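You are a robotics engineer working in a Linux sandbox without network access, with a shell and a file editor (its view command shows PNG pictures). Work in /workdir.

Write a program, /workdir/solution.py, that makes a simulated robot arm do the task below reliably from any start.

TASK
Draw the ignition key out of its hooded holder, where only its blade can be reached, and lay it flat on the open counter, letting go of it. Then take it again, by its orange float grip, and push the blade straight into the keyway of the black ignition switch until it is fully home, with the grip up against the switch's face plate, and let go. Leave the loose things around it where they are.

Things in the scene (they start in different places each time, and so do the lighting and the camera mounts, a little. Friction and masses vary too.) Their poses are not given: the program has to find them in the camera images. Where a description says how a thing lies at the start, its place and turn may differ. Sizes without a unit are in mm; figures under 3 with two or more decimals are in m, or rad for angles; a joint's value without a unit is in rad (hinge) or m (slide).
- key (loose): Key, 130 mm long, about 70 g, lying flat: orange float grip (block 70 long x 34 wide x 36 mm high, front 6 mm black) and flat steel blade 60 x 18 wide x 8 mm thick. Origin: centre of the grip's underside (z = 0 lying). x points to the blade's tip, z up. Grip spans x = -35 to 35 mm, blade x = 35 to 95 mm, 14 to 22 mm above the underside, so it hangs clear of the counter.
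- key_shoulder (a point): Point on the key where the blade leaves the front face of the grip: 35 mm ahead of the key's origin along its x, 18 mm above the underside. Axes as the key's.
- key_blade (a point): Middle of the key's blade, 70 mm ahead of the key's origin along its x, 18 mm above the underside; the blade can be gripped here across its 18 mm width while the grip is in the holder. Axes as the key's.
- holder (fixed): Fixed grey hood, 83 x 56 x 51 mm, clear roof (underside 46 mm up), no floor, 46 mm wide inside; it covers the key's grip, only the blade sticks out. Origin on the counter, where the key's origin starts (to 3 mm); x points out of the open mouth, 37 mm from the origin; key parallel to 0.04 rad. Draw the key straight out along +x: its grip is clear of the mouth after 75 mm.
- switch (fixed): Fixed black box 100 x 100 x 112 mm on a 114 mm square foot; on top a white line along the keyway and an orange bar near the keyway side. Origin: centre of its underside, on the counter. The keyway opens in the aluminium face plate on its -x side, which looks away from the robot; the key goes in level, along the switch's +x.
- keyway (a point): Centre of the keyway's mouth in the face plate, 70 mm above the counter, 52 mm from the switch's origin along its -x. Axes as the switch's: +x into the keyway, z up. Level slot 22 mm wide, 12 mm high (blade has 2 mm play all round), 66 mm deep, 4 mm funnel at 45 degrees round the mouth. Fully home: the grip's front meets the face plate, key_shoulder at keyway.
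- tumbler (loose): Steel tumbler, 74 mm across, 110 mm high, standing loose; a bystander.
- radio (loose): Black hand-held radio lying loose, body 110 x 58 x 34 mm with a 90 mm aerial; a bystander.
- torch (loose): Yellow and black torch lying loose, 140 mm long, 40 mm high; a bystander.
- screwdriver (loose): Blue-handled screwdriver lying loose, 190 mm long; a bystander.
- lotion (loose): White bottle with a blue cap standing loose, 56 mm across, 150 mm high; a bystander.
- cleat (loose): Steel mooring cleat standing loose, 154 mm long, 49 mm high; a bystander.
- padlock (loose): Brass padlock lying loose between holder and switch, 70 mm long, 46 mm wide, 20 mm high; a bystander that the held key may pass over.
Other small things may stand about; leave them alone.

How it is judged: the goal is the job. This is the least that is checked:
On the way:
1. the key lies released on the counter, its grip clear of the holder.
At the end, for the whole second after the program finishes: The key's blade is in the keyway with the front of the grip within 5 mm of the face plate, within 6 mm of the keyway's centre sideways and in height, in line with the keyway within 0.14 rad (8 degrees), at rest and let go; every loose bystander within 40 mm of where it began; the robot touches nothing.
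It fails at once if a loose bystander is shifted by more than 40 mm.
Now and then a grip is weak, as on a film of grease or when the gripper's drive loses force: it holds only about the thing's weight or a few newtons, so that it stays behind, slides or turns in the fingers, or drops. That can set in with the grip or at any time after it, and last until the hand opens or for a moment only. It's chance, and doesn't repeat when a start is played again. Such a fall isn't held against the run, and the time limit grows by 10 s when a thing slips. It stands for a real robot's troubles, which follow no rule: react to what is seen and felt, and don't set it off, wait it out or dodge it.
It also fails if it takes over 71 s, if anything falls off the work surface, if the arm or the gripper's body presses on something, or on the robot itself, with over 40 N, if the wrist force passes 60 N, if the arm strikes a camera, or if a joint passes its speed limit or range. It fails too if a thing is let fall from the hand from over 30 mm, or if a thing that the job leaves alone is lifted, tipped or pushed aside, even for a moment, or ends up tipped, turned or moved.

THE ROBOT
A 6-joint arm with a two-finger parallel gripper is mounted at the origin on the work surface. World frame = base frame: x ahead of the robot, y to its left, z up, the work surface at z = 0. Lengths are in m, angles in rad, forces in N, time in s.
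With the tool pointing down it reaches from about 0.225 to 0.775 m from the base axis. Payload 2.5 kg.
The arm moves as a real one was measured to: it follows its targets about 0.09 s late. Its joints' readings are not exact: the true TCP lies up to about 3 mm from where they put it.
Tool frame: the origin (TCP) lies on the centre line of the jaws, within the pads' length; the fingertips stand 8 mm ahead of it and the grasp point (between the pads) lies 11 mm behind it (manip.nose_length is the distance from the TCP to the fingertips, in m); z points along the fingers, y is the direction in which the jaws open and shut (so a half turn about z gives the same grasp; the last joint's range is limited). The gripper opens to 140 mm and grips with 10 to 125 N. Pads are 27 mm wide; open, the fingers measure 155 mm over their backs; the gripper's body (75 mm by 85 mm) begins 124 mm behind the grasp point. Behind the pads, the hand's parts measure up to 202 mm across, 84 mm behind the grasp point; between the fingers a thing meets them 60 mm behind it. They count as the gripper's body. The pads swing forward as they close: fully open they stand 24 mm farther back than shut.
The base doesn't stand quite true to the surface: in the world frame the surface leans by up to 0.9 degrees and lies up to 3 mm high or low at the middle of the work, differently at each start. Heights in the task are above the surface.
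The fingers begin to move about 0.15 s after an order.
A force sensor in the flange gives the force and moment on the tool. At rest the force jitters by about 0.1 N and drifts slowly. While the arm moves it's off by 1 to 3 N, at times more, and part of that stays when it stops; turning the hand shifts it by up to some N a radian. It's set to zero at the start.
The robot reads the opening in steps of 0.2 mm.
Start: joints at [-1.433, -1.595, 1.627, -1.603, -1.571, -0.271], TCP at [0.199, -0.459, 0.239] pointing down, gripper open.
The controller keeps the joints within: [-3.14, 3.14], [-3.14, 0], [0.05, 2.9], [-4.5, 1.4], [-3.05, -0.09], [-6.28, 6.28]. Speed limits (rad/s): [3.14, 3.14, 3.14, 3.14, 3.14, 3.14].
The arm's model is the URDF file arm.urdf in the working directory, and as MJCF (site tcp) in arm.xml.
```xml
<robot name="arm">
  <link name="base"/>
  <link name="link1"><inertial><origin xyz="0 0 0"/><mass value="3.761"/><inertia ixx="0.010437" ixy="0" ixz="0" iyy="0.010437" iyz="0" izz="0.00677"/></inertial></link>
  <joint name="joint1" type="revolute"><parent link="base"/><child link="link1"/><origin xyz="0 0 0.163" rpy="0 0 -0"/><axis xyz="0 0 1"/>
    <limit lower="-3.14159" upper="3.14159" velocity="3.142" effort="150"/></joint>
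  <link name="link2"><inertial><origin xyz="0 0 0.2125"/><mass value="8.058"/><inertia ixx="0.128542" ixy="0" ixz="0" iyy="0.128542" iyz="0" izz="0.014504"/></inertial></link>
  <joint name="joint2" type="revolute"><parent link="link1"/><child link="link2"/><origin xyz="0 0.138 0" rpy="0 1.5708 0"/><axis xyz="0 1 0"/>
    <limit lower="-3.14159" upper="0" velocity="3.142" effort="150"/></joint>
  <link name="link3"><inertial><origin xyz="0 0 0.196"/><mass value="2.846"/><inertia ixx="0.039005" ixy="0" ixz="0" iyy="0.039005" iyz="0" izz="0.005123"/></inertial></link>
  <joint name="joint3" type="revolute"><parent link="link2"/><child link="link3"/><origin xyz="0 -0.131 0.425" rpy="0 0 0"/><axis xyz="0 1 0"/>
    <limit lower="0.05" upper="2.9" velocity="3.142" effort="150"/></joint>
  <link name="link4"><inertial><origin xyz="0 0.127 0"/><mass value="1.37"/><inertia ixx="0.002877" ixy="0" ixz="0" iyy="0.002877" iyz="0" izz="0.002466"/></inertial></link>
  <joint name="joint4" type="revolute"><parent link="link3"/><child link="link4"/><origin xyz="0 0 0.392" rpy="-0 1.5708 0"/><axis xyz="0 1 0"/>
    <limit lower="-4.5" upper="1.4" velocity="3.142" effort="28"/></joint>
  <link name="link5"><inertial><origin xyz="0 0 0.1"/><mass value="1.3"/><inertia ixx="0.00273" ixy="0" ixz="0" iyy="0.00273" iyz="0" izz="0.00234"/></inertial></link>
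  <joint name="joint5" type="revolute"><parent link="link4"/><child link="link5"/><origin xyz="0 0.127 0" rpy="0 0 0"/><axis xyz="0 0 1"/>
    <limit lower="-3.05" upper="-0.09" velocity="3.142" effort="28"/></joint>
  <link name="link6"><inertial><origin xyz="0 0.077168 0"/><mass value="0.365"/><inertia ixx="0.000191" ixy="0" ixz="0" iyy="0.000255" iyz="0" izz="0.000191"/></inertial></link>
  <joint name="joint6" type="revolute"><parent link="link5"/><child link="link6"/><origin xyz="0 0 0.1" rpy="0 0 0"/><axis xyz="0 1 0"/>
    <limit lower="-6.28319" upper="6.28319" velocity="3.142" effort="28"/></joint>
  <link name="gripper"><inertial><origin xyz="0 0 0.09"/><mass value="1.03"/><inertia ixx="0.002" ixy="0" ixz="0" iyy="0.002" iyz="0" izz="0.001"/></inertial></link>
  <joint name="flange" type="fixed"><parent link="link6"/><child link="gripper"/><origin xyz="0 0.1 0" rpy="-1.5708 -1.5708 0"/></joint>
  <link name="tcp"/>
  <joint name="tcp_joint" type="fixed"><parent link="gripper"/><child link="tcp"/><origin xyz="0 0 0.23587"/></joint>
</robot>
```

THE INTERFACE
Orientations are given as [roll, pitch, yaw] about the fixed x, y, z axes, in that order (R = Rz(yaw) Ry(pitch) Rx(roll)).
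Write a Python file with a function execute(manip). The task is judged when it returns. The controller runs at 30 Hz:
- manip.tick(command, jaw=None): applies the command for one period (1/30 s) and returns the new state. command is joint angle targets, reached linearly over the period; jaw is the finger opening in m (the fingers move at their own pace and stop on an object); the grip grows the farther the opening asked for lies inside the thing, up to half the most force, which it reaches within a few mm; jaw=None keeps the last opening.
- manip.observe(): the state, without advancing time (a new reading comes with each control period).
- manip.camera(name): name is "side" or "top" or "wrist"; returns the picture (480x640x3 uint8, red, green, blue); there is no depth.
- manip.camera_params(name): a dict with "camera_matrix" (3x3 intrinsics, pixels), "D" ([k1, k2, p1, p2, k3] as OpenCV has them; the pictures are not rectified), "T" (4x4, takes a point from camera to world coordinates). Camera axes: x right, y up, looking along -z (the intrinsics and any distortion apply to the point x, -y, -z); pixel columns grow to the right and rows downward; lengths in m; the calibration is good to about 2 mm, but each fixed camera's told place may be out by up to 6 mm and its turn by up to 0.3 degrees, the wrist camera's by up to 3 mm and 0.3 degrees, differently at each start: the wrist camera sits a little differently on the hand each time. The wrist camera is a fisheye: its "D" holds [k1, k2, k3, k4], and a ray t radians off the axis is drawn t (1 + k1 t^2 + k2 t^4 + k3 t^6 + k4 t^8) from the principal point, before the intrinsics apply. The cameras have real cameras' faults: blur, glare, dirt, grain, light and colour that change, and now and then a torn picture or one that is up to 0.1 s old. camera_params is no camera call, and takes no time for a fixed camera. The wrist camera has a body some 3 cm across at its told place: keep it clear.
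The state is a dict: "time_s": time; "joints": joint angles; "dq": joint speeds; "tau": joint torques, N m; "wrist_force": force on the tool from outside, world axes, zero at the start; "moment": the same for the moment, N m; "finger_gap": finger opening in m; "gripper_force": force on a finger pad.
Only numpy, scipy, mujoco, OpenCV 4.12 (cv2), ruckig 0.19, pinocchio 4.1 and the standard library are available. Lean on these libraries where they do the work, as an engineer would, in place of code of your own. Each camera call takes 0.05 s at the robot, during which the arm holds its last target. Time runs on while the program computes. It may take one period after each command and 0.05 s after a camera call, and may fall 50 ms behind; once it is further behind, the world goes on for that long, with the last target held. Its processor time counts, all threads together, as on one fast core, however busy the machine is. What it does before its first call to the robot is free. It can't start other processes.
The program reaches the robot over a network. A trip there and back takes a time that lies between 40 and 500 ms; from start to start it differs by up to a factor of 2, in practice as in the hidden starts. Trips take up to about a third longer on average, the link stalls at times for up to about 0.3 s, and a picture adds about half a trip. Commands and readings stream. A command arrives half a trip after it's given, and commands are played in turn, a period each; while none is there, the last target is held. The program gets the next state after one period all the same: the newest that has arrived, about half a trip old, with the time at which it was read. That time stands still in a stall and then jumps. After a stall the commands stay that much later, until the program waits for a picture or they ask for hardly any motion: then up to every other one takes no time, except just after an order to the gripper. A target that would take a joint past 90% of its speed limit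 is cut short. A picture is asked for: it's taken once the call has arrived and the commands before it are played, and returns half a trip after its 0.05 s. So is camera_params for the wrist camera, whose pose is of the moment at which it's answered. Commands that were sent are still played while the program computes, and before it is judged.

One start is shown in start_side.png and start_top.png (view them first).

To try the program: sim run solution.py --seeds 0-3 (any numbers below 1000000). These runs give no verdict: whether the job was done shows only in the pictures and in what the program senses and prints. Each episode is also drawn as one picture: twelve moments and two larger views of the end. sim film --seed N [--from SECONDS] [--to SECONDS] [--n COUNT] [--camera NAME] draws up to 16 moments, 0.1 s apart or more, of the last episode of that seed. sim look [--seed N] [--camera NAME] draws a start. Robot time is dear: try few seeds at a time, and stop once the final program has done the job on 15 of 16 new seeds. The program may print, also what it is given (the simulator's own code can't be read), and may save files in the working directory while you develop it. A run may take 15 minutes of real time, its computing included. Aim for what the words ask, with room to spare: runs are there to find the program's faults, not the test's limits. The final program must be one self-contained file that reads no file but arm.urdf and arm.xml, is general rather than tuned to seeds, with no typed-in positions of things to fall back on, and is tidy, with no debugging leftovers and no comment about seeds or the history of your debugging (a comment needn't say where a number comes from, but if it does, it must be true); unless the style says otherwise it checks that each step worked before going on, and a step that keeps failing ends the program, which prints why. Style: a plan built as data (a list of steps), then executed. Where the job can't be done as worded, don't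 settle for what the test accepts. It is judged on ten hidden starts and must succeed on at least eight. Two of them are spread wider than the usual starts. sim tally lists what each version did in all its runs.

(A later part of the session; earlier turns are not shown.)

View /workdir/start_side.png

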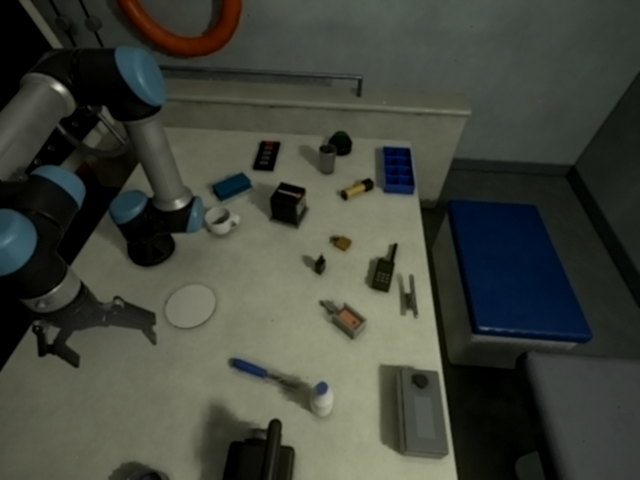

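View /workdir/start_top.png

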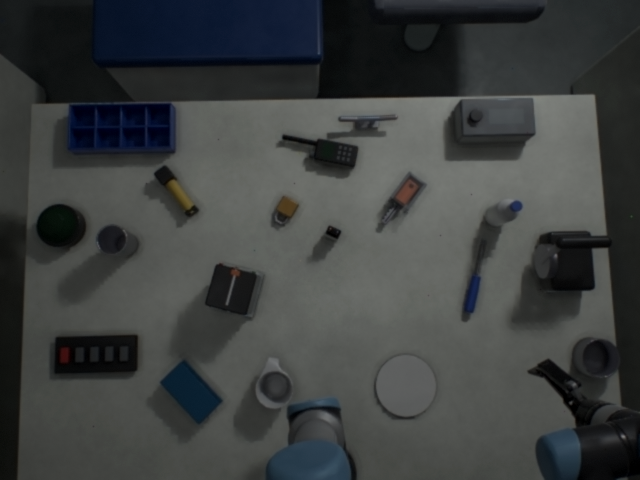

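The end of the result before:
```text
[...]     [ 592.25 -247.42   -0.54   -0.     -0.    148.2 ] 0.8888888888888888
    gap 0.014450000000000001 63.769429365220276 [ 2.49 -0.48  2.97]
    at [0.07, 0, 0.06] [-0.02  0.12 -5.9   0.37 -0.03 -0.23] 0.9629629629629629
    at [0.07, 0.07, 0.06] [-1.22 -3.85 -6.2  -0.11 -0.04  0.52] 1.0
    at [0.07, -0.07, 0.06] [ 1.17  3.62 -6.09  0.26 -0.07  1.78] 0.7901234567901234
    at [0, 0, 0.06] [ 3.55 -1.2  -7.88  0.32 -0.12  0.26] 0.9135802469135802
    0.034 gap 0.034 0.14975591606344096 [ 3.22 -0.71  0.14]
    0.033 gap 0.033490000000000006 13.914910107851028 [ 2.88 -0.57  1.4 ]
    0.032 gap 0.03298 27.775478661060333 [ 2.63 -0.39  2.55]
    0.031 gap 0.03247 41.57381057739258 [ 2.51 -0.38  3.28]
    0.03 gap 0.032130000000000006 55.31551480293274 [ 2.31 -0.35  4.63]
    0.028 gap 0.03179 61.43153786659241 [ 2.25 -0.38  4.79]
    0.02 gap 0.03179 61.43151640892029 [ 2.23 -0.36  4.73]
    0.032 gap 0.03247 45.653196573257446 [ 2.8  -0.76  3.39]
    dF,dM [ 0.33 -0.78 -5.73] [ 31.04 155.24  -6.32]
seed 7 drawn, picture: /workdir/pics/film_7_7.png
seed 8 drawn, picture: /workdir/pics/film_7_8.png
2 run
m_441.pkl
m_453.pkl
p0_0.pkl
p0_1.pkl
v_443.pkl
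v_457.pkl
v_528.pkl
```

```bash
cd /workdir; cat vis.py mot.py > lib.py; cat > t3.py <<'E'
from lib import *
import pickle
np.set_printoptions(precision=1,suppress=True,linewidth=200)
class M:
    def observe(s): return {'joints':np.zeros(6)}
    def camera_params(s,n): return {'T':np.eye(4)}
a=Arm(M())
for f,tags,st in (('m_453',('press','carry'),3),('m_441',('press','insert','rel'),5)):
    pics,log,K,S=pickle.load(open(f'd/{f}.pkl','rb'))
    for i,(t,q,s) in enumerate(log):
        if t in tags and i%st==0:
            F=S if t in('insert','rel') else K
            print(t,'%.2f'%s['time_s'],1e3*(np.linalg.inv(F)@a.fk(q))[:3,3],1e3*(np.linalg.inv(F)@a.fk(s['joints']))[:3,3],F[:3,:3].T@s['wrist_force'],'%.1f %.1f'%(1e3*s['finger_gap'],s['gripper_force']))
pics,log,K,S=pickle.load(open(f'd/m_441.pkl','rb'))
ims=[]
for t,n,rgb,l,T,H in pics:
    if n=='wrist' and t not in('sw',):
        im=cv2.resize(rgb[190:320,240:370,::-1],None,fx=3,fy=3,interpolation=cv2.INTER_CUBIC); cv2.putText(im,t,(5,20),0,.7,(0,0,255),2); ims.append(im)
ims+= [0*ims[0]]*(-len(ims)%4)
cv2.imwrite('m.png',np.vstack([np.hstack(ims[i:i+4]) for i in range(0,len(ims),4)]))
E
python3 t3.py
```

View /workdir/m.png

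View /workdir/pics/film_7_8.png

```text
press 36.57 [ 0.  -0.  49.5] [-0.  0. 50.] [ 1.6 -0.1 -0.2] 20.1 0.0
press 36.66 [ 0.  -0.  43.3] [-0.   0.  49.9] [ 1.8 -0.5 -0. ] 20.1 0.0
press 36.76 [ 0.  -0.  33.3] [-0.2  0.  46.7] [1.7 0.4 1.2] 20.1 0.0
press 38.75 [ 0.  -0.  49.9] [ 0.1 -0.  49.9] [-3.1 -0.9 -1.3] 31.8 61.3
press 38.92 [ 0. -0. 40.] [ 0.   0.  49.7] [-3.2 -0.8 -0.7] 31.8 61.3
press 39.08 [ 0.  -0.  23.8] [-0.1 -0.  40.5] [-3.7 -0.8 -0.3] 31.8 61.3
press 39.26 [ 0.  -0.  19.9] [ 0.1 -0.  25.4] [-3.  -0.5 -1.4] 31.8 61.3
press 39.40 [ 0.  -0.  19.3] [ 0.3 -0.  20. ] [-2.8 -0.8 -0.8] 31.8 61.3
press 39.58 [ 0.  -0.  18.6] [ 0.1 -0.  19.3] [-2.9 -0.8 -0.9] 31.8 61.3
press 39.76 [ 0.  -0.  17.9] [ 0.1 -0.  18.6] [-3.  -0.6 -0.8] 31.8 61.3
press 39.80 [ 0.  -0.  17.3] [ 0.1 -0.  18.4] [-2.7 -0.6 -0.8] 31.8 61.3
press 40.07 [ 0.  -0.  16.6] [ 0.1 -0.  17.7] [-3.1 -0.9 -0.8] 31.8 61.3
press 40.25 [ 0.  -0.  15.9] [ 0.1 -0.  17.1] [-3.1 -0.7 -0.5] 31.8 61.3
press 40.42 [ 0.  -0.  15.3] [ 0.1 -0.  16.4] [-1.7 -0.8  2.7] 31.8 61.6
press 40.58 [ 0.  -0.  14.6] [-0.3  0.  16.3] [-0.1 -1.1 10.6] 31.8 62.3
press 40.75 [ 0.  -0.  14.5] [-0.7  0.  16.2] [ 2.2 -1.3 19.9] 31.8 63.2
press 40.92 [ 0.  -0.  14.5] [-1.   0.  16.1] [ 3.8 -1.  26.5] 31.8 63.9
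press 41.08 [ 0.  -0.  14.5] [-1.   0.  16.1] [ 3.8 -1.2 26.4] 31.8 63.9
press 41.26 [ 0.  -0.  14.5] [-1.   0.  16.1] [ 4.  -1.2 26.2] 31.8 63.9
press 41.40 [ 0.  -0.  14.5] [-1.   0.  16.1] [ 3.7 -1.  26.3] 31.8 63.9
press 41.58 [ 0.  -0.  14.5] [-1.   0.  16.1] [ 3.9 -1.1 26.2] 31.8 63.9
insert 45.96 [-158.8    0.    68. ] [-159.9    0.    67.9] [-4.9 -0.1 -0.7] 31.8 61.2
insert 46.12 [-156.8    0.    68. ] [-158.7    0.    67.9] [-5.1 -0.5 -0.8] 31.8 61.2
insert 46.30 [-154.8    0.    68. ] [-156.7    0.    67.9] [-5.4 -0.1 -1.1] 31.8 61.2
insert 46.47 [-152.8    0.    68. ] [-154.7    0.    67.9] [-5.4 -0.2 -1. ] 31.8 61.2
insert 46.63 [-150.8    0.    68. ] [-152.7    0.    67.9] [-5.3 -0.8 -0.8] 31.8 61.2
insert 46.79 [-148.8    0.    68. ] [-150.8    0.    67.9] [-5.2 -0.6 -0.7] 31.8 61.2
insert 46.94 [-146.8    0.    68. ] [-149.     0.    67.9] [-5.  -0.9 -1.2] 31.8 61.2
insert 47.11 [-144.8    0.    68. ] [-147.     0.    67.9] [-5.1 -0.6 -0.7] 31.8 61.2
insert 47.11 [-142.8    0.    68. ] [-147.     0.    67.9] [-5.1 -0.6 -0.7] 31.8 61.2
insert 47.47 [-140.8    0.    68. ] [-144.7    0.    67.9] [-5.5 -0.3 -0.9] 31.8 61.2
insert 47.63 [-138.8    0.    68. ] [-142.8    0.    67.9] [-5.6 -0.7 -1. ] 31.8 61.2
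insert 47.77 [-136.8    0.    68. ] [-141.1    0.    67.9] [-5.  -0.2 -1. ] 31.8 61.2
insert 47.96 [-134.8    0.    68. ] [-138.9    0.    67.9] [-5.4 -0.8 -0.8] 31.8 61.2
insert 48.12 [-132.8    0.    68. ] [-137.     0.    67.9] [-4.9 -0.2 -0.8] 31.8 61.2
insert 48.29 [-130.8    0.    68. ] [-134.9    0.    67.9] [-5.4 -0.1 -0.9] 31.8 61.2
insert 48.46 [-128.8    0.    68. ] [-132.9    0.    67.9] [-5.3 -0.4 -0.6] 31.8 61.2
insert 48.62 [-126.8    0.    68. ] [-130.9    0.    67.9] [-5.2 -0.3 -0.9] 31.8 61.2
insert 48.78 [-124.8    0.    68. ] [-129.     0.    67.9] [-5.4 -0.2 -0.7] 31.8 61.2
insert 48.96 [-122.8    0.    68. ] [-126.9    0.    67.9] [-4.9  0.1 -0.8] 31.8 61.2
insert 49.12 [-120.8    0.    68. ] [-124.9    0.    67.9] [-5.1 -0.5 -1.1] 31.8 61.2
insert 49.28 [-118.8    0.    68. ] [-123.     0.    67.9] [-5.  -0.6 -0.8] 31.8 61.2
insert 49.46 [-116.8    0.    68. ] [-120.9    0.    67.9] [-5.3 -0.9 -1.1] 31.8 61.2
insert 49.62 [-114.8    0.    68. ] [-118.9    0.    67.9] [-5.5 -0.6 -1.1] 31.8 61.2
insert 49.80 [-112.8    0.    68. ] [-116.8    0.    67.9] [-5.3 -0.4 -0.4] 31.8 61.2
insert 49.96 [-110.8    0.    68. ] [-114.9    0.    67.9] [-4.8 -0.4 -1.2] 31.8 61.2
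insert 50.01 [-108.8    0.    68. ] [-114.3    0.    67.9] [-5.5 -0.3 -1.2] 31.8 61.2
insert 50.28 [-106.8    0.    68. ] [-111.     0.    67.9] [-5.2 -0.9 -0.9] 31.8 61.2
insert 50.45 [-104.8    0.    68. ] [-109.     0.    67.9] [-5.3 -0.3 -0.4] 31.8 61.2
insert 50.63 [-102.8    0.    68. ] [-106.8    0.    67.9] [-5.3 -0.2 -0.8] 31.8 61.2
insert 50.78 [-100.8    0.    68. ] [-105.     0.    67.9] [-5.4 -0.7 -0.8] 31.8 61.2
insert 50.95 [-98.8   0.   68. ] [-103.     0.    67.9] [-5.  -0.2 -1.3] 31.8 61.2
insert 51.13 [-96.8   0.   68. ] [-100.8    0.    67.9] [-5.  -0.6 -1. ] 31.8 61.2
insert 51.28 [-94.8   0.   68. ] [-99.    0.   67.9] [-5.4 -0.6 -0.8] 31.8 61.2
insert 51.46 [-92.8   0.   68. ] [-96.9   0.   67.9] [-5.  -0.1 -0.5] 31.8 61.2
insert 51.62 [-90.8   0.   68. ] [-95.    0.   67.9] [-5.2 -0.5 -1.4] 31.8 61.2
insert 51.79 [-88.8   0.   68. ] [-92.9   0.   67.9] [-5.2 -0.  -1.1] 31.8 61.2
insert 51.97 [-86.8   0.   68. ] [-90.8   0.   67.9] [-5.  -0.5 -0.8] 31.8 61.2
insert 52.12 [-84.8   0.   68. ] [-88.9   0.   67.9] [-5.5 -0.7 -0.8] 31.8 61.2
insert 52.28 [-84.   0.  68.] [-87.    0.   67.9] [-5.1 -0.3 -1. ] 31.8 61.2
insert 52.45 [-84.   0.  68.] [-85.    0.   67.9] [-5.2 -0.6 -1. ] 31.8 61.2
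insert 52.62 [-84.   0.  68.] [-84.2   0.   68. ] [-7.1 -0.7 -1.2] 31.8 61.2
rel 52.98 [-84.   0.  68.] [-84.2   0.   68. ] [-7.3 -0.6 -1.4] 31.8 61.2
rel 53.15 [-84.   0.  68.] [-84.   0.  68.] [-5.3 -0.3  0.2] 47.8 0.0
rel 53.32 [-84.   0.  68.] [-84.  -0.  68.] [-5.5 -0.6  0.1] 50.0 0.0
rel 53.48 [-84.   0.  68.] [-84.   0.  68.] [-5.3 -0.7  0. ] 50.0 0.0
rel 53.85 [-84.1   0.   68.5] [-84.   0.  68.] [-5.4 -0.5  0.1] 50.0 0.0
rel 54.02 [-86.4   0.   84.5] [-84.    0.1  68.7] [-5.1 -0.3 -1. ] 50.0 0.0
rel 54.17 [-89.9   0.  109.2] [-85.9   0.1  82.4] [-5.9  0.  -0.3] 50.0 0.0
rel 54.35 [-93.2   0.  132.5] [-89.8  -0.  108.1] [-4.9  0.9 -0.2] 50.0 0.0
rel 54.51 [-94.   0. 138.] [-93.1  -0.  130.3] [-5.  -1.   0.3] 50.0 0.0
rel 54.67 [-94.   0. 138.] [-94.1  -0.  137.9] [-4.9 -0.4 -0.2] 50.0 0.0
rel 55.03 [-94.   0. 138.] [-94.  -0. 138.] [-4.9 -0.3 -0.3] 50.0 0.0
```

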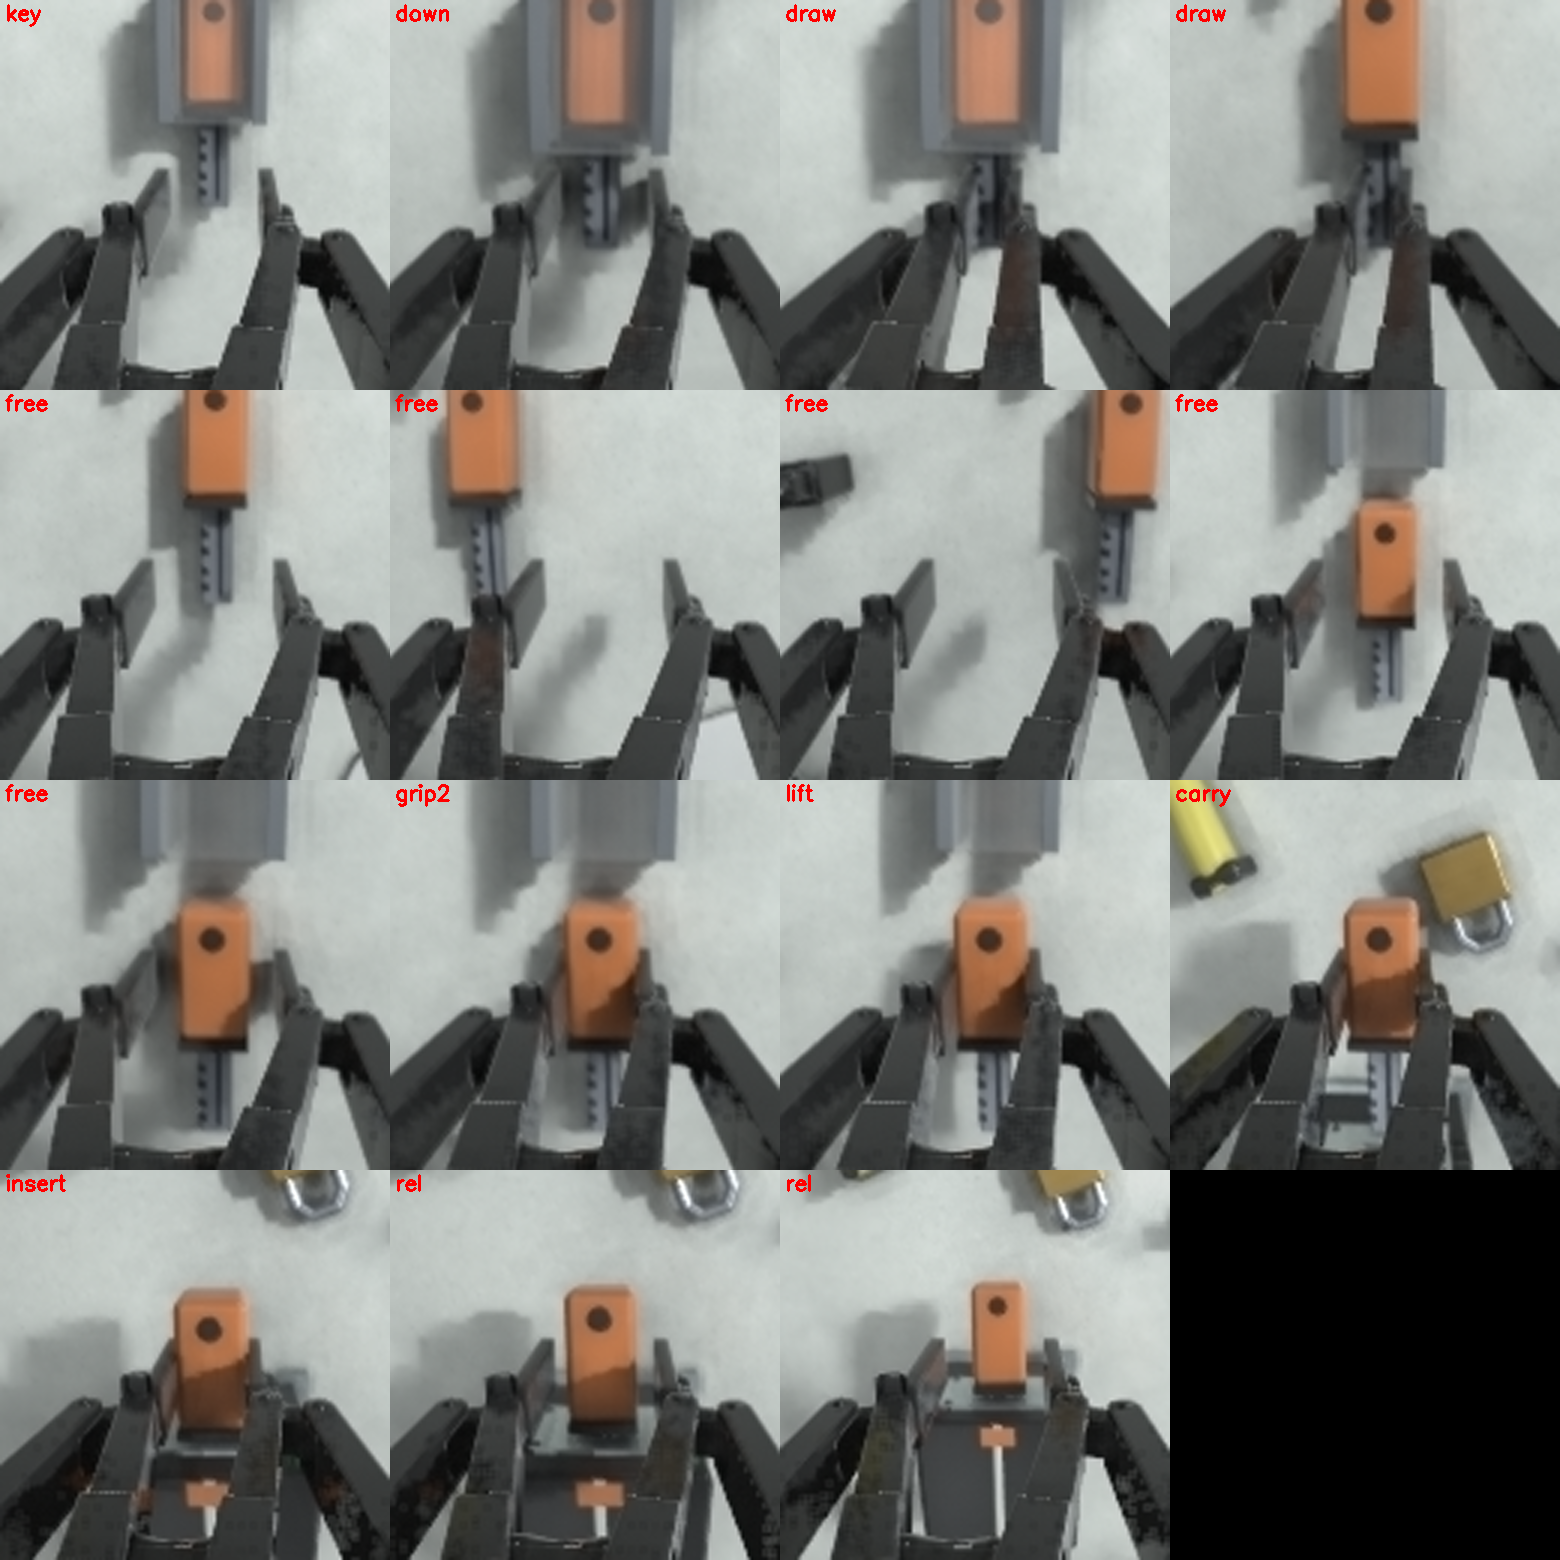

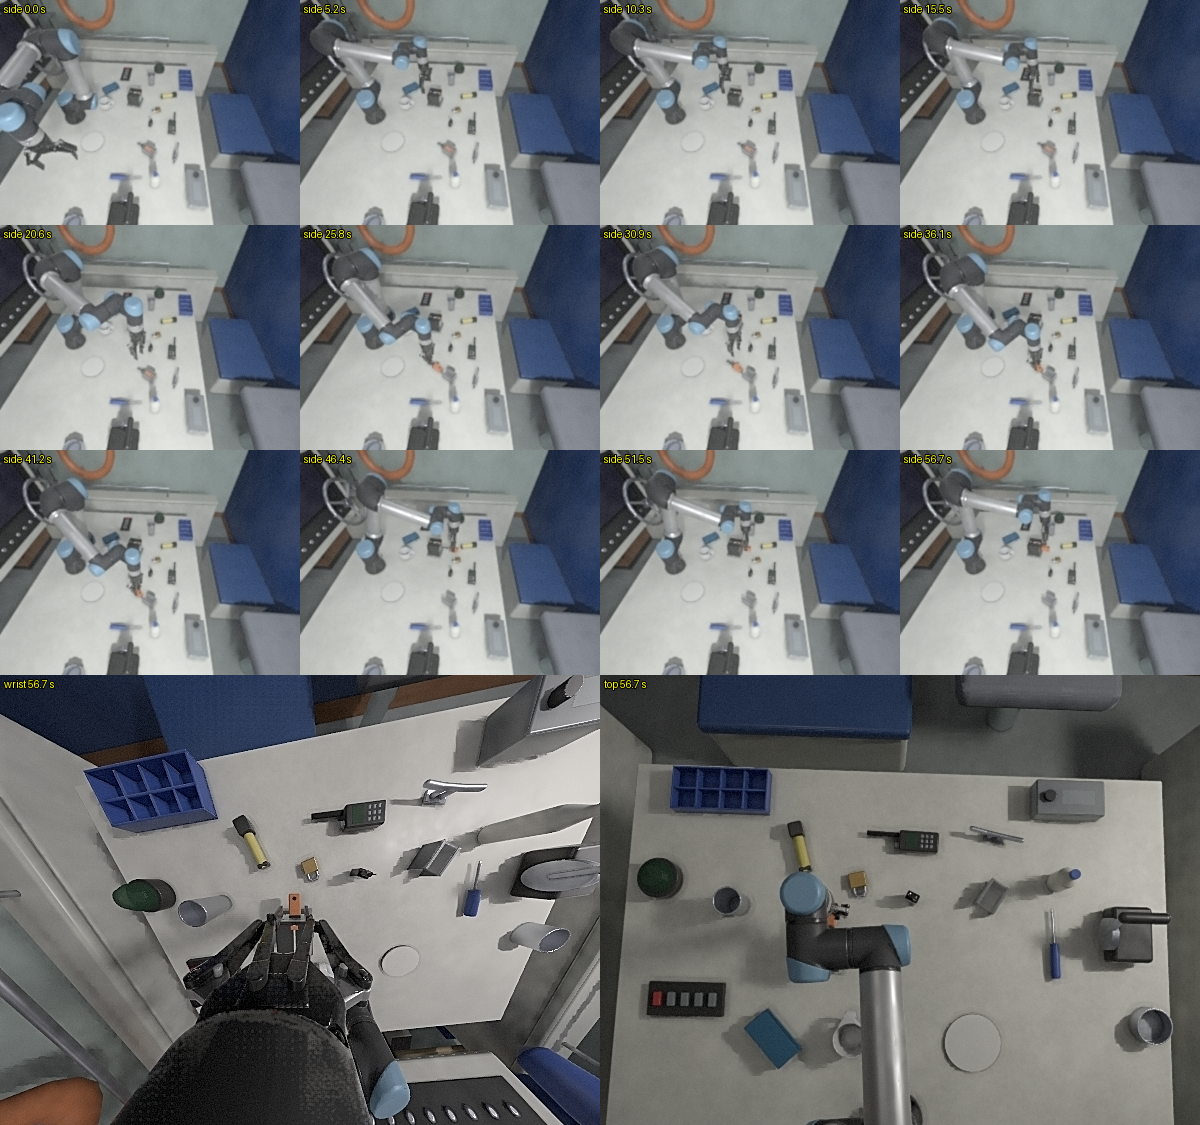

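```bash
cd /workdir; cat > t4.py <<'E'
from lib import *
import pickle
from scipy.optimize import least_squares
np.set_printoptions(precision=2,suppress=True,linewidth=200)
def desc(T): return np.r_[T[:3,3]*1e3,np.degrees(Rotation.from_matrix(T[:3,:3]).as_euler('xyz'))]
def sw(p):
  def m(eye):
    e = outline(eye, (-p['h'], -p['h'], 6), (p['h'], p['h'], 112), p['r'], 14-p['r']+3+(p['h']-50)+0.01, LIGHT, 1, 'box', skip=lambda f: f[2] <= 0)
    for s in (-1, 1):
        e += line((-30, p['lw'] * s, p['lz']), (36, p['lw'] * s, p['lz']), -s * Y, LIGHT, f'line{s}')
        e += line((-44, p['bw'] * s, p['bz']), (-37, p['bw'] * s, p['bz']), -s * Y, LIGHT, f'bar y{s}')
        e += line((p['bx'], 6 * s, p['bz']), (p['bx'], 8.5 * s, p['bz']), -X, LIGHT, 'bar x')
    e += line((p['le'], -1, p['lz']), (p['le'], 1, p['lz']), -X, LIGHT, 'end')
    if eye[0] < -130:
        for s in (-1, 1):
            e += line((-52, p['pw'] * s, 48), (-52, p['pw'] * s, 84), -s * Y, LIGHT, f'plate y{s}')
        e += line((-52, -32, p['pl']), (-52, 32, p['pl']), Z, LIGHT, 'plate low')
        e += line((-51, -26, p['pt']), (-51, 26, p['pt']), -Z, LIGHT, 'plate top')
    return e
  return m
def ky(p):
  def m(eye):
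    e = outline(eye, (-p['l'], -p['w'], 0), (32, p['w'], 36), p['r'], 3.01, ORANGE, -1, 'grip', skip=lambda f: f[0] > 0 or f[2]==0)
    e += line((p['bx'], -11, 36), (p['bx'], 11, 36), -X, LIGHT, 'band')
    for a in np.linspace(0, 2 * np.pi, 12, endpoint=False):
        n = np.array([np.cos(a), np.sin(a), 0])
        e.append((np.array([p['dx'], 0, p['dz']]) + p['dr'] * n, np.cross(Z, n), n, LIGHT, 'dot%d' % (round(a / (np.pi / 2)) % 4)))
    return e
  return m
SW=[];KY=[]
for f in ('v_443','v_457','v_528'):
    d=pickle.load(open(f'd/{f}.pkl','rb')); c=d['c']; V=[Picture(v[2],v[1],v[1]['T']) for v in d['views']]
    S=pose([*c['switch'][0],0],c['switch'][1]); S,g=fit(V[4:5],S,switch_edges,[.01,.01,.005,.008,.008,.1],(9,5,2.5,1.5)); SW.append((V[4:7],S))
for f in ('m_453','m_441'):
    pics,log,K,S=pickle.load(open(f'd/{f}.pkl','rb'))
    V=[Picture(p[2],p[3],p[4]) for p in pics if p[0]=='sw']; SW.append((V[6:],S))
    V=[Picture(p[2],p[3],p[4]) for p in pics if p[0]=='free']; KY.append((V[:4],K))
def bundle(data,mk,p0,sig):
  names=list(p0)
  Ts=[T for V,T in data]
  for it in range(3):
    Ts=[fit(V,T,mk(p0),[.01,.01,.005,.008,.008,.1])[0] for (V,_),T in zip(data,Ts)]
    obs=[[measure_edges(v,T,mk(p0),1.5) for v in V] for (V,_),T in zip(data,Ts)]
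    def res(x):
        p=dict(zip(names,x)); R=[]
        for k,((V,_),T) in enumerate(zip(data,Ts)):
            d=x[len(names)+10*k:][:10]; T2=nudge(T,d[:6]*1e-3)
            for v,o in zip(V,obs[k]):
                eye=apply(np.linalg.inv(T),v.T[:3,3])/MM; P=np.array([e[0] for e in mk(p)(eye)])*MM
                if len(P)!=len(o[0]): P=o[0]
                v2=Picture(None,v.lens,v.T@pose((0,0,0),*(d[7:]*1e-3)))
                R.append((np.sum((v2.project(apply(T2,P))-o[2])*o[1],1)+d[6])*np.sqrt(o[3])/.3)
            R.append(np.r_[d[6]/.1,d[7:]/3])
        R.append((x[:len(names)]-list(p0.values()))/sig)
        return np.concatenate(R)
    s=least_squares(res,np.r_[list(p0.values()),np.zeros(10*len(data))],loss='soft_l1',max_nfev=8)
    p0=dict(zip(names,s.x)); print({k:round(float(v),2) for k,v in p0.items()},np.median(abs(s.fun))*.3); print(s.x[len(names):].reshape(-1,10)[:,6:].ravel())
  for (V,_),T in zip(data,Ts):
    T,g=fit(V,T,mk(p0),[.01,.01,.005,.008,.008,.1],report=True); print(desc(T),g)
bundle(SW,sw,dict(h=50,r=3,lw=3,lz=112.5,bw=10.5,bz=112.5,bx=-34,le=40,pw=38,pl=44,pt=96),2)
bundle(KY,ky,dict(l=35,w=17,r=3,bx=29,dx=-21.5,dz=36,dr=5.5),2)
E
time python3 t4.py
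cat > t5.py <<'E'
from lib import *
import pickle
pics,log,K,S=pickle.load(open(f'd/m_441.pkl','rb'))
V=[Picture(p[2],p[3],p[4]) for p in pics]
rows=[]
for v in (V[0],V[1],[V[i] for i,p in enumerate(pics) if p[0]=='free'][2]):
  rows.append(np.hstack([np.clip(v.sample(v.rgb,v.project(plan_view(v,(.58,-.02),(.06,.06),z,.0005)))[...,::-1]*(170/np.median(v.rgb[150:300,200:440])),0,255) for z in (0,.02,.04,.06,.08)]))
cv2.imwrite('m.png',np.vstack(rows))
for i,(t,q,s) in enumerate(pickle.load(open(f'd/m_453.pkl','rb'))[1]):
    if t in('grip','draw','lift') and i%3==0: print(t,'%.2f %.1f %.1f'%(s['time_s'],1e3*s['finger_gap'],s['gripper_force']),end='; ')
E
python3 t5.py
```

View /workdir/m.png

```text
{'h': 50.4, 'r': 3.92, 'lw': 2.63, 'lz': 113.4, 'bw': 10.21, 'bz': 113.27, 'bx': -33.92, 'le': 38.0, 'pw': 37.44, 'pl': 46.02, 'pt': 94.45} 0.15615330246716239
[ 0.05  6.39 -1.45 -0.28  0.03  4.05 -1.19  0.32  0.02  5.34 -1.97  0.2   0.06  4.85 -1.83  1.61  0.03 10.17 -2.25 -0.38]
{'h': 50.28, 'r': 1.82, 'lw': 2.63, 'lz': 114.59, 'bw': 10.2, 'bz': 113.47, 'bx': -34.28, 'le': 37.75, 'pw': 37.2, 'pl': 48.48, 'pt': 93.96} 0.13901803637668916
[ 0.04 10.99 -0.29 -0.22  0.02  6.55 -1.18  2.03  0.04  8.91 -5.29  2.22  0.06  4.42 -2.62  9.11  0.04 10.32 -2.83  1.62]
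{'h': 50.0, 'r': -0.81, 'lw': 2.6, 'lz': 115.75, 'bw': 10.17, 'bz': 114.92, 'bx': -34.0, 'le': 37.94, 'pw': 37.2, 'pl': 49.42, 'pt': 95.77} 0.1386831114783146
[ 0.03 10.83 -1.33 -3.53  0.01  6.64 -1.57 -0.39  0.02  9.97 -2.49 -0.72  0.04  4.61 -1.39  8.59  0.02 10.52 -1.93  0.8 ]
    box[ 0 -1  1]:0.03(100%) box[0 1 1]:-0.52(100%) box[-1  0  1]:0.15(100%) box[1 0 1]:0.03(100%) line-1:-0.35(100%) bar y-1:-0.72(100%) bar x:-0.09(100%) line1:0.48(100%) bar y1:0.52(100%) end:-0.22(100%)
    box[ 0 -1  1]:-0.49(38%) box[1 0 1]:0.43(100%) line-1:0.20(100%) bar y-1:0.04(100%) bar x:-0.52(100%) line1:-0.24(100%) bar y1:-0.02(100%) end:-0.30(100%)
    box[0 1 1]:0.17(57%) box[1 0 1]:-0.29(87%) line-1:0.16(100%) bar y-1:0.09(100%) bar x:0.57(100%) line1:-0.19(100%) bar y1:-0.24(100%) end:0.36(100%)
   bias 0.03
[439.53 295.82  -0.15  -0.95   0.73 167.36] 0.8883248730964467
    box[ 0 -1  1]:-0.03(100%) box[0 1 1]:-0.64(100%) box[-1  0  1]:0.31(100%) box[1 0 1]:0.23(100%) line-1:-0.25(100%) bar y-1:-0.22(100%) bar x:-0.13(100%) line1:0.21(100%) bar y1:0.39(100%) end:-0.26(100%)
    box[ 0 -1  1]:-0.14(38%) box[1 0 1]:0.16(100%) line-1:0.14(100%) bar y-1:0.04(100%) bar x:-0.21(100%) line1:-0.14(100%) bar y1:-0.11(100%) end:0.19(100%)
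    box[0 1 1]:0.03(69%) box[1 0 1]:-0.24(88%) line-1:0.07(100%) bar y-1:0.28(100%) bar x:0.39(100%) line1:-0.24(100%) bar y1:-0.13(100%) end:0.66(100%)
   bias -0.01
[466.06 151.33  -0.87  -0.8    0.9  178.36] 0.9086294416243654
    box[ 0 -1  1]:0.10(100%) box[0 1 1]:-0.73(100%) box[-1  0  1]:0.11(100%) box[1 0 1]:0.21(100%) line-1:-0.41(100%) bar y-1:-0.33(100%) bar x:-0.01(100%) line1:0.30(100%) bar y1:0.46(100%) end:0.14(100%)
    box[ 0 -1  1]:-0.70(34%) box[1 0 1]:0.18(100%) line-1:0.14(100%) bar y-1:0.39(100%) bar x:-0.05(100%) line1:-0.22(100%) bar y1:-0.28(100%) end:-0.07(100%)
    box[0 1 1]:0.12(57%) box[1 0 1]:-0.26(100%) line-1:0.13(100%) bar y-1:-0.01(100%) bar x:0.73(100%) line1:-0.27(100%) bar y1:-0.31(100%) end:0.40(100%)
   bias -0.02
[531.53  83.85  -3.45  -0.1    1.02 179.81] 0.8578680203045685
    box[ 0 -1  1]:-0.18(100%) box[0 1 1]:-0.27(100%) box[-1  0  1]:0.36(100%) box[1 0 1]:0.18(100%) line-1:-0.02(100%) bar y-1:-0.15(100%) bar x:0.20(100%) line1:-0.13(100%) bar y1:0.09(100%) end:-0.21(100%)
    box[ 0 -1  1]:-0.01(100%) box[-1  0  1]:-0.20(100%) box[1 0 1]:0.90(100%) line-1:-0.02(100%) bar y-1:-0.27(100%) bar x:-0.49(100%) line1:0.13(100%) bar y1:0.26(100%) end:-0.47(100%)
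    box[0 1 1]:-0.26(100%) box[-1  0  1]:0.72(100%) box[1 0 1]:0.07(100%) line-1:0.07(100%) bar y-1:-0.06(100%) bar x:0.49(100%) line1:0.02(100%) bar y1:0.03(100%) end:0.45(100%)
    box[ 0 -1  1]:-0.35(100%) box[0 1 1]:-0.09(100%) box[1 0 1]:0.20(100%) line-1:0.11(100%) bar y-1:0.10(100%) bar x:0.22(100%) line1:-0.07(100%) bar y1:-0.05(100%) end:-0.02(100%)
    box[ 0 -1  1]:0.30(100%) box[0 1 1]:-0.72(100%) box[-1  0  1]:0.86(100%) box[1 0 1]:0.42(100%) line-1:-0.31(100%) bar y-1:-0.28(100%) bar x:-0.02(100%) line1:0.11(100%) bar y1:0.16(100%) end:0.12(100%)
    box[ 0 -1  1]:-0.54(100%) box[0 1 1]:0.17(84%) box[1 0 1]:-1.29(1%) line-1:0.34(96%) bar y-1:0.09(100%) bar x:0.17(100%) line1:-0.37(96%) bar y1:-0.28(100%) end:9.00(0%) plate y-1:0.14(100%) plate y1:-0.13(100%) plate low:-0.19(100%) plate top:0.25(100%)
   bias 0.02
[454.84 202.99   1.81  -1.76   0.73 171.8 ] 0.8756476683937824
    box[ 0 -1  1]:-0.14(100%) box[0 1 1]:-0.41(100%) box[-1  0  1]:0.31(100%) box[1 0 1]:0.40(100%) line-1:-0.02(100%) bar y-1:-0.19(100%) bar x:0.10(100%) line1:-0.10(100%) bar y1:0.14(100%) end:0.08(100%)
    box[ 0 -1  1]:0.07(100%) box[-1  0  1]:-0.44(100%) box[1 0 1]:0.53(100%) line-1:0.03(100%) bar y-1:-0.14(100%) bar x:-0.84(100%) line1:0.05(100%) bar y1:0.23(100%) end:-0.78(100%)
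    box[0 1 1]:-0.51(100%) box[-1  0  1]:0.97(100%) box[1 0 1]:-0.53(100%) line-1:-0.01(100%) bar y-1:-0.09(100%) bar x:0.65(100%) line1:0.17(100%) bar y1:-0.12(100%) end:0.37(100%)
    box[ 0 -1  1]:-0.52(100%) box[0 1 1]:-0.07(100%) box[1 0 1]:0.20(100%) line-1:0.40(100%) bar y-1:0.42(100%) bar x:0.21(100%) line1:-0.48(100%) bar y1:-0.21(100%) end:0.17(100%)
    box[ 0 -1  1]:0.59(100%) box[0 1 1]:-0.81(100%) box[-1  0  1]:0.71(92%) box[1 0 1]:-0.00(100%) line-1:-0.44(100%) bar y-1:-0.45(100%) bar x:-0.23(100%) line1:0.71(100%) bar y1:0.34(100%) end:-0.11(100%)
    box[ 0 -1  1]:-0.91(100%) box[0 1 1]:0.64(84%) box[1 0 1]:1.09(9%) line-1:0.70(99%) bar y-1:0.85(100%) bar x:-0.02(100%) line1:-0.64(96%) bar y1:-1.07(100%) end:9.00(0%) plate y-1:0.16(100%) plate y1:-0.23(100%) plate low:0.02(100%) plate top:0.04(100%)
   bias 0.01
[442.93 197.34  -1.28  -1.52   0.61 170.69] 0.8041450777202073
{'l': 34.69, 'w': 16.88, 'r': 3.53, 'bx': 27.63, 'dx': -20.71, 'dz': 36.23, 'dr': 5.51} 0.24117276884331834
[ 0.27 -1.15 -2.18 -0.09  0.31  2.85  0.7  -0.27]
{'l': 34.72, 'w': 16.75, 'r': 3.58, 'bx': 27.58, 'dx': -20.57, 'dz': 36.21, 'dr': 5.43} 0.20701252346725008
[ 0.1   1.52  2.14 -2.65  0.16  5.95 -4.98 -3.02]
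{'l': 34.68, 'w': 16.64, 'r': 3.64, 'bx': 27.55, 'dx': -20.53, 'dz': 36.27, 'dr': 5.38} 0.2196244026544343
[ 0.15  1.61  2.68 -1.6   0.24  6.74 -5.78 -1.36]
    grip[ 0 -1  1]:-0.21(95%) grip[0 1 1]:0.02(100%) grip[-1  0  1]:-0.45(100%) band:-0.04(100%) dot0:-0.02(100%) dot1:0.93(100%) dot2:-0.59(100%) dot3:-0.87(100%)
    grip[ 0 -1  1]:-0.14(85%) grip[ 0  1 -1]:-0.46(89%) grip[-1  0  1]:0.05(100%) band:-0.39(100%) dot0:0.32(100%) dot1:0.66(100%) dot2:-0.96(100%) dot3:-1.07(100%)
    grip[ 0 -1 -1]:0.18(96%) grip[0 1 1]:0.14(99%) grip[-1  0  1]:0.13(98%) band:0.25(100%) dot0:-0.53(100%) dot1:0.79(100%) dot2:-0.14(100%) dot3:-1.16(100%)
    grip[ 0 -1  1]:-0.14(97%) grip[0 1 1]:0.11(89%) grip[-1  0 -1]:-0.87(71%) band:0.03(100%) dot0:-0.02(100%) dot1:1.04(100%) dot2:-0.14(100%) dot3:-1.11(100%)
   bias 0.10
[ 554.86 -154.52    1.24   -2.47   -0.46  153.46] 0.8152173913043478
    grip[ 0 -1  1]:-0.13(100%) grip[ 0  1 -1]:0.08(100%) grip[-1  0  1]:0.19(100%) band:0.18(100%) dot0:0.05(100%) dot1:0.80(100%) dot2:0.57(100%) dot3:-0.13(100%)
    grip[ 0 -1  1]:-0.05(99%) grip[ 0  1 -1]:-0.17(99%) grip[-1  0  1]:0.06(100%) band:-0.36(100%) dot0:0.77(100%) dot1:0.13(100%) dot2:-0.06(100%) dot3:0.17(100%)
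    grip[ 0 -1 -1]:-0.09(98%) grip[0 1 1]:-0.13(100%) grip[-1  0  1]:-0.21(100%) band:0.84(100%) dot0:-0.56(100%) dot1:0.82(100%) dot2:1.22(100%) dot3:-0.27(100%)
    grip[ 0 -1  1]:0.04(100%) grip[ 0  1 -1]:0.13(99%) grip[-1  0 -1]:-0.01(98%) band:0.00(100%) dot0:0.51(100%) dot1:1.17(100%) dot2:-0.03(100%) dot3:-0.38(100%)
   bias 0.34
[ 511.48 -198.52    4.32    1.75   -0.11  147.36] 0.8985507246376812
grip 21.68 45.1 0.0; grip 21.78 45.1 0.0; grip 21.89 41.0 0.0; grip 21.99 16.7 18.8; grip 22.02 14.3 63.8; grip 22.19 14.3 63.5; grip 22.29 17.3 11.2; draw 22.39 17.9 2.2; draw 22.49 17.9 1.8; draw 22.59 17.9 1.7; draw 22.68 17.9 1.6; draw 22.78 17.9 1.8; draw 23.04 17.9 2.0; draw 23.14 17.9 2.0; draw 23.24 17.9 1.9; draw 23.34 17.9 2.0; draw 23.44 17.9 1.9; draw 23.53 17.9 1.9; draw 23.63 17.9 2.0; draw 23.74 17.9 2.0; draw 23.84 17.9 2.0; draw 23.94 17.9 2.0; draw 24.04 17.9 2.0; draw 24.14 17.9 2.0; draw 24.24 17.9 2.0; draw 24.32 17.9 2.0; draw 24.60 17.9 2.1; draw 24.68 17.9 2.2; draw 24.80 17.9 2.3; draw 24.90 17.9 2.3; draw 25.00 17.9 2.3; draw 25.10 17.9 2.0; draw 25.20 19.9 0.0; draw 25.30 43.5 0.0; draw 25.39 45.1 0.0; lift 35.62 33.8 3.0; lift 35.72 33.8 3.0; lift 35.81 33.8 2.8; lift 35.92 33.8 2.3; lift 36.02 33.8 2.8; lift 36.12 26.7 0.0; lift 36.23 20.1 0.0; lift 36.32 20.1 0.0; 

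real	0m40.047s
user	0m49.097s
sys	0m0.180s
[ WARN:0@0.531] global loadsave.cpp:1063 imwrite_ Unsupported depth image for selected encoder is fallbacked to CV_8U.
```

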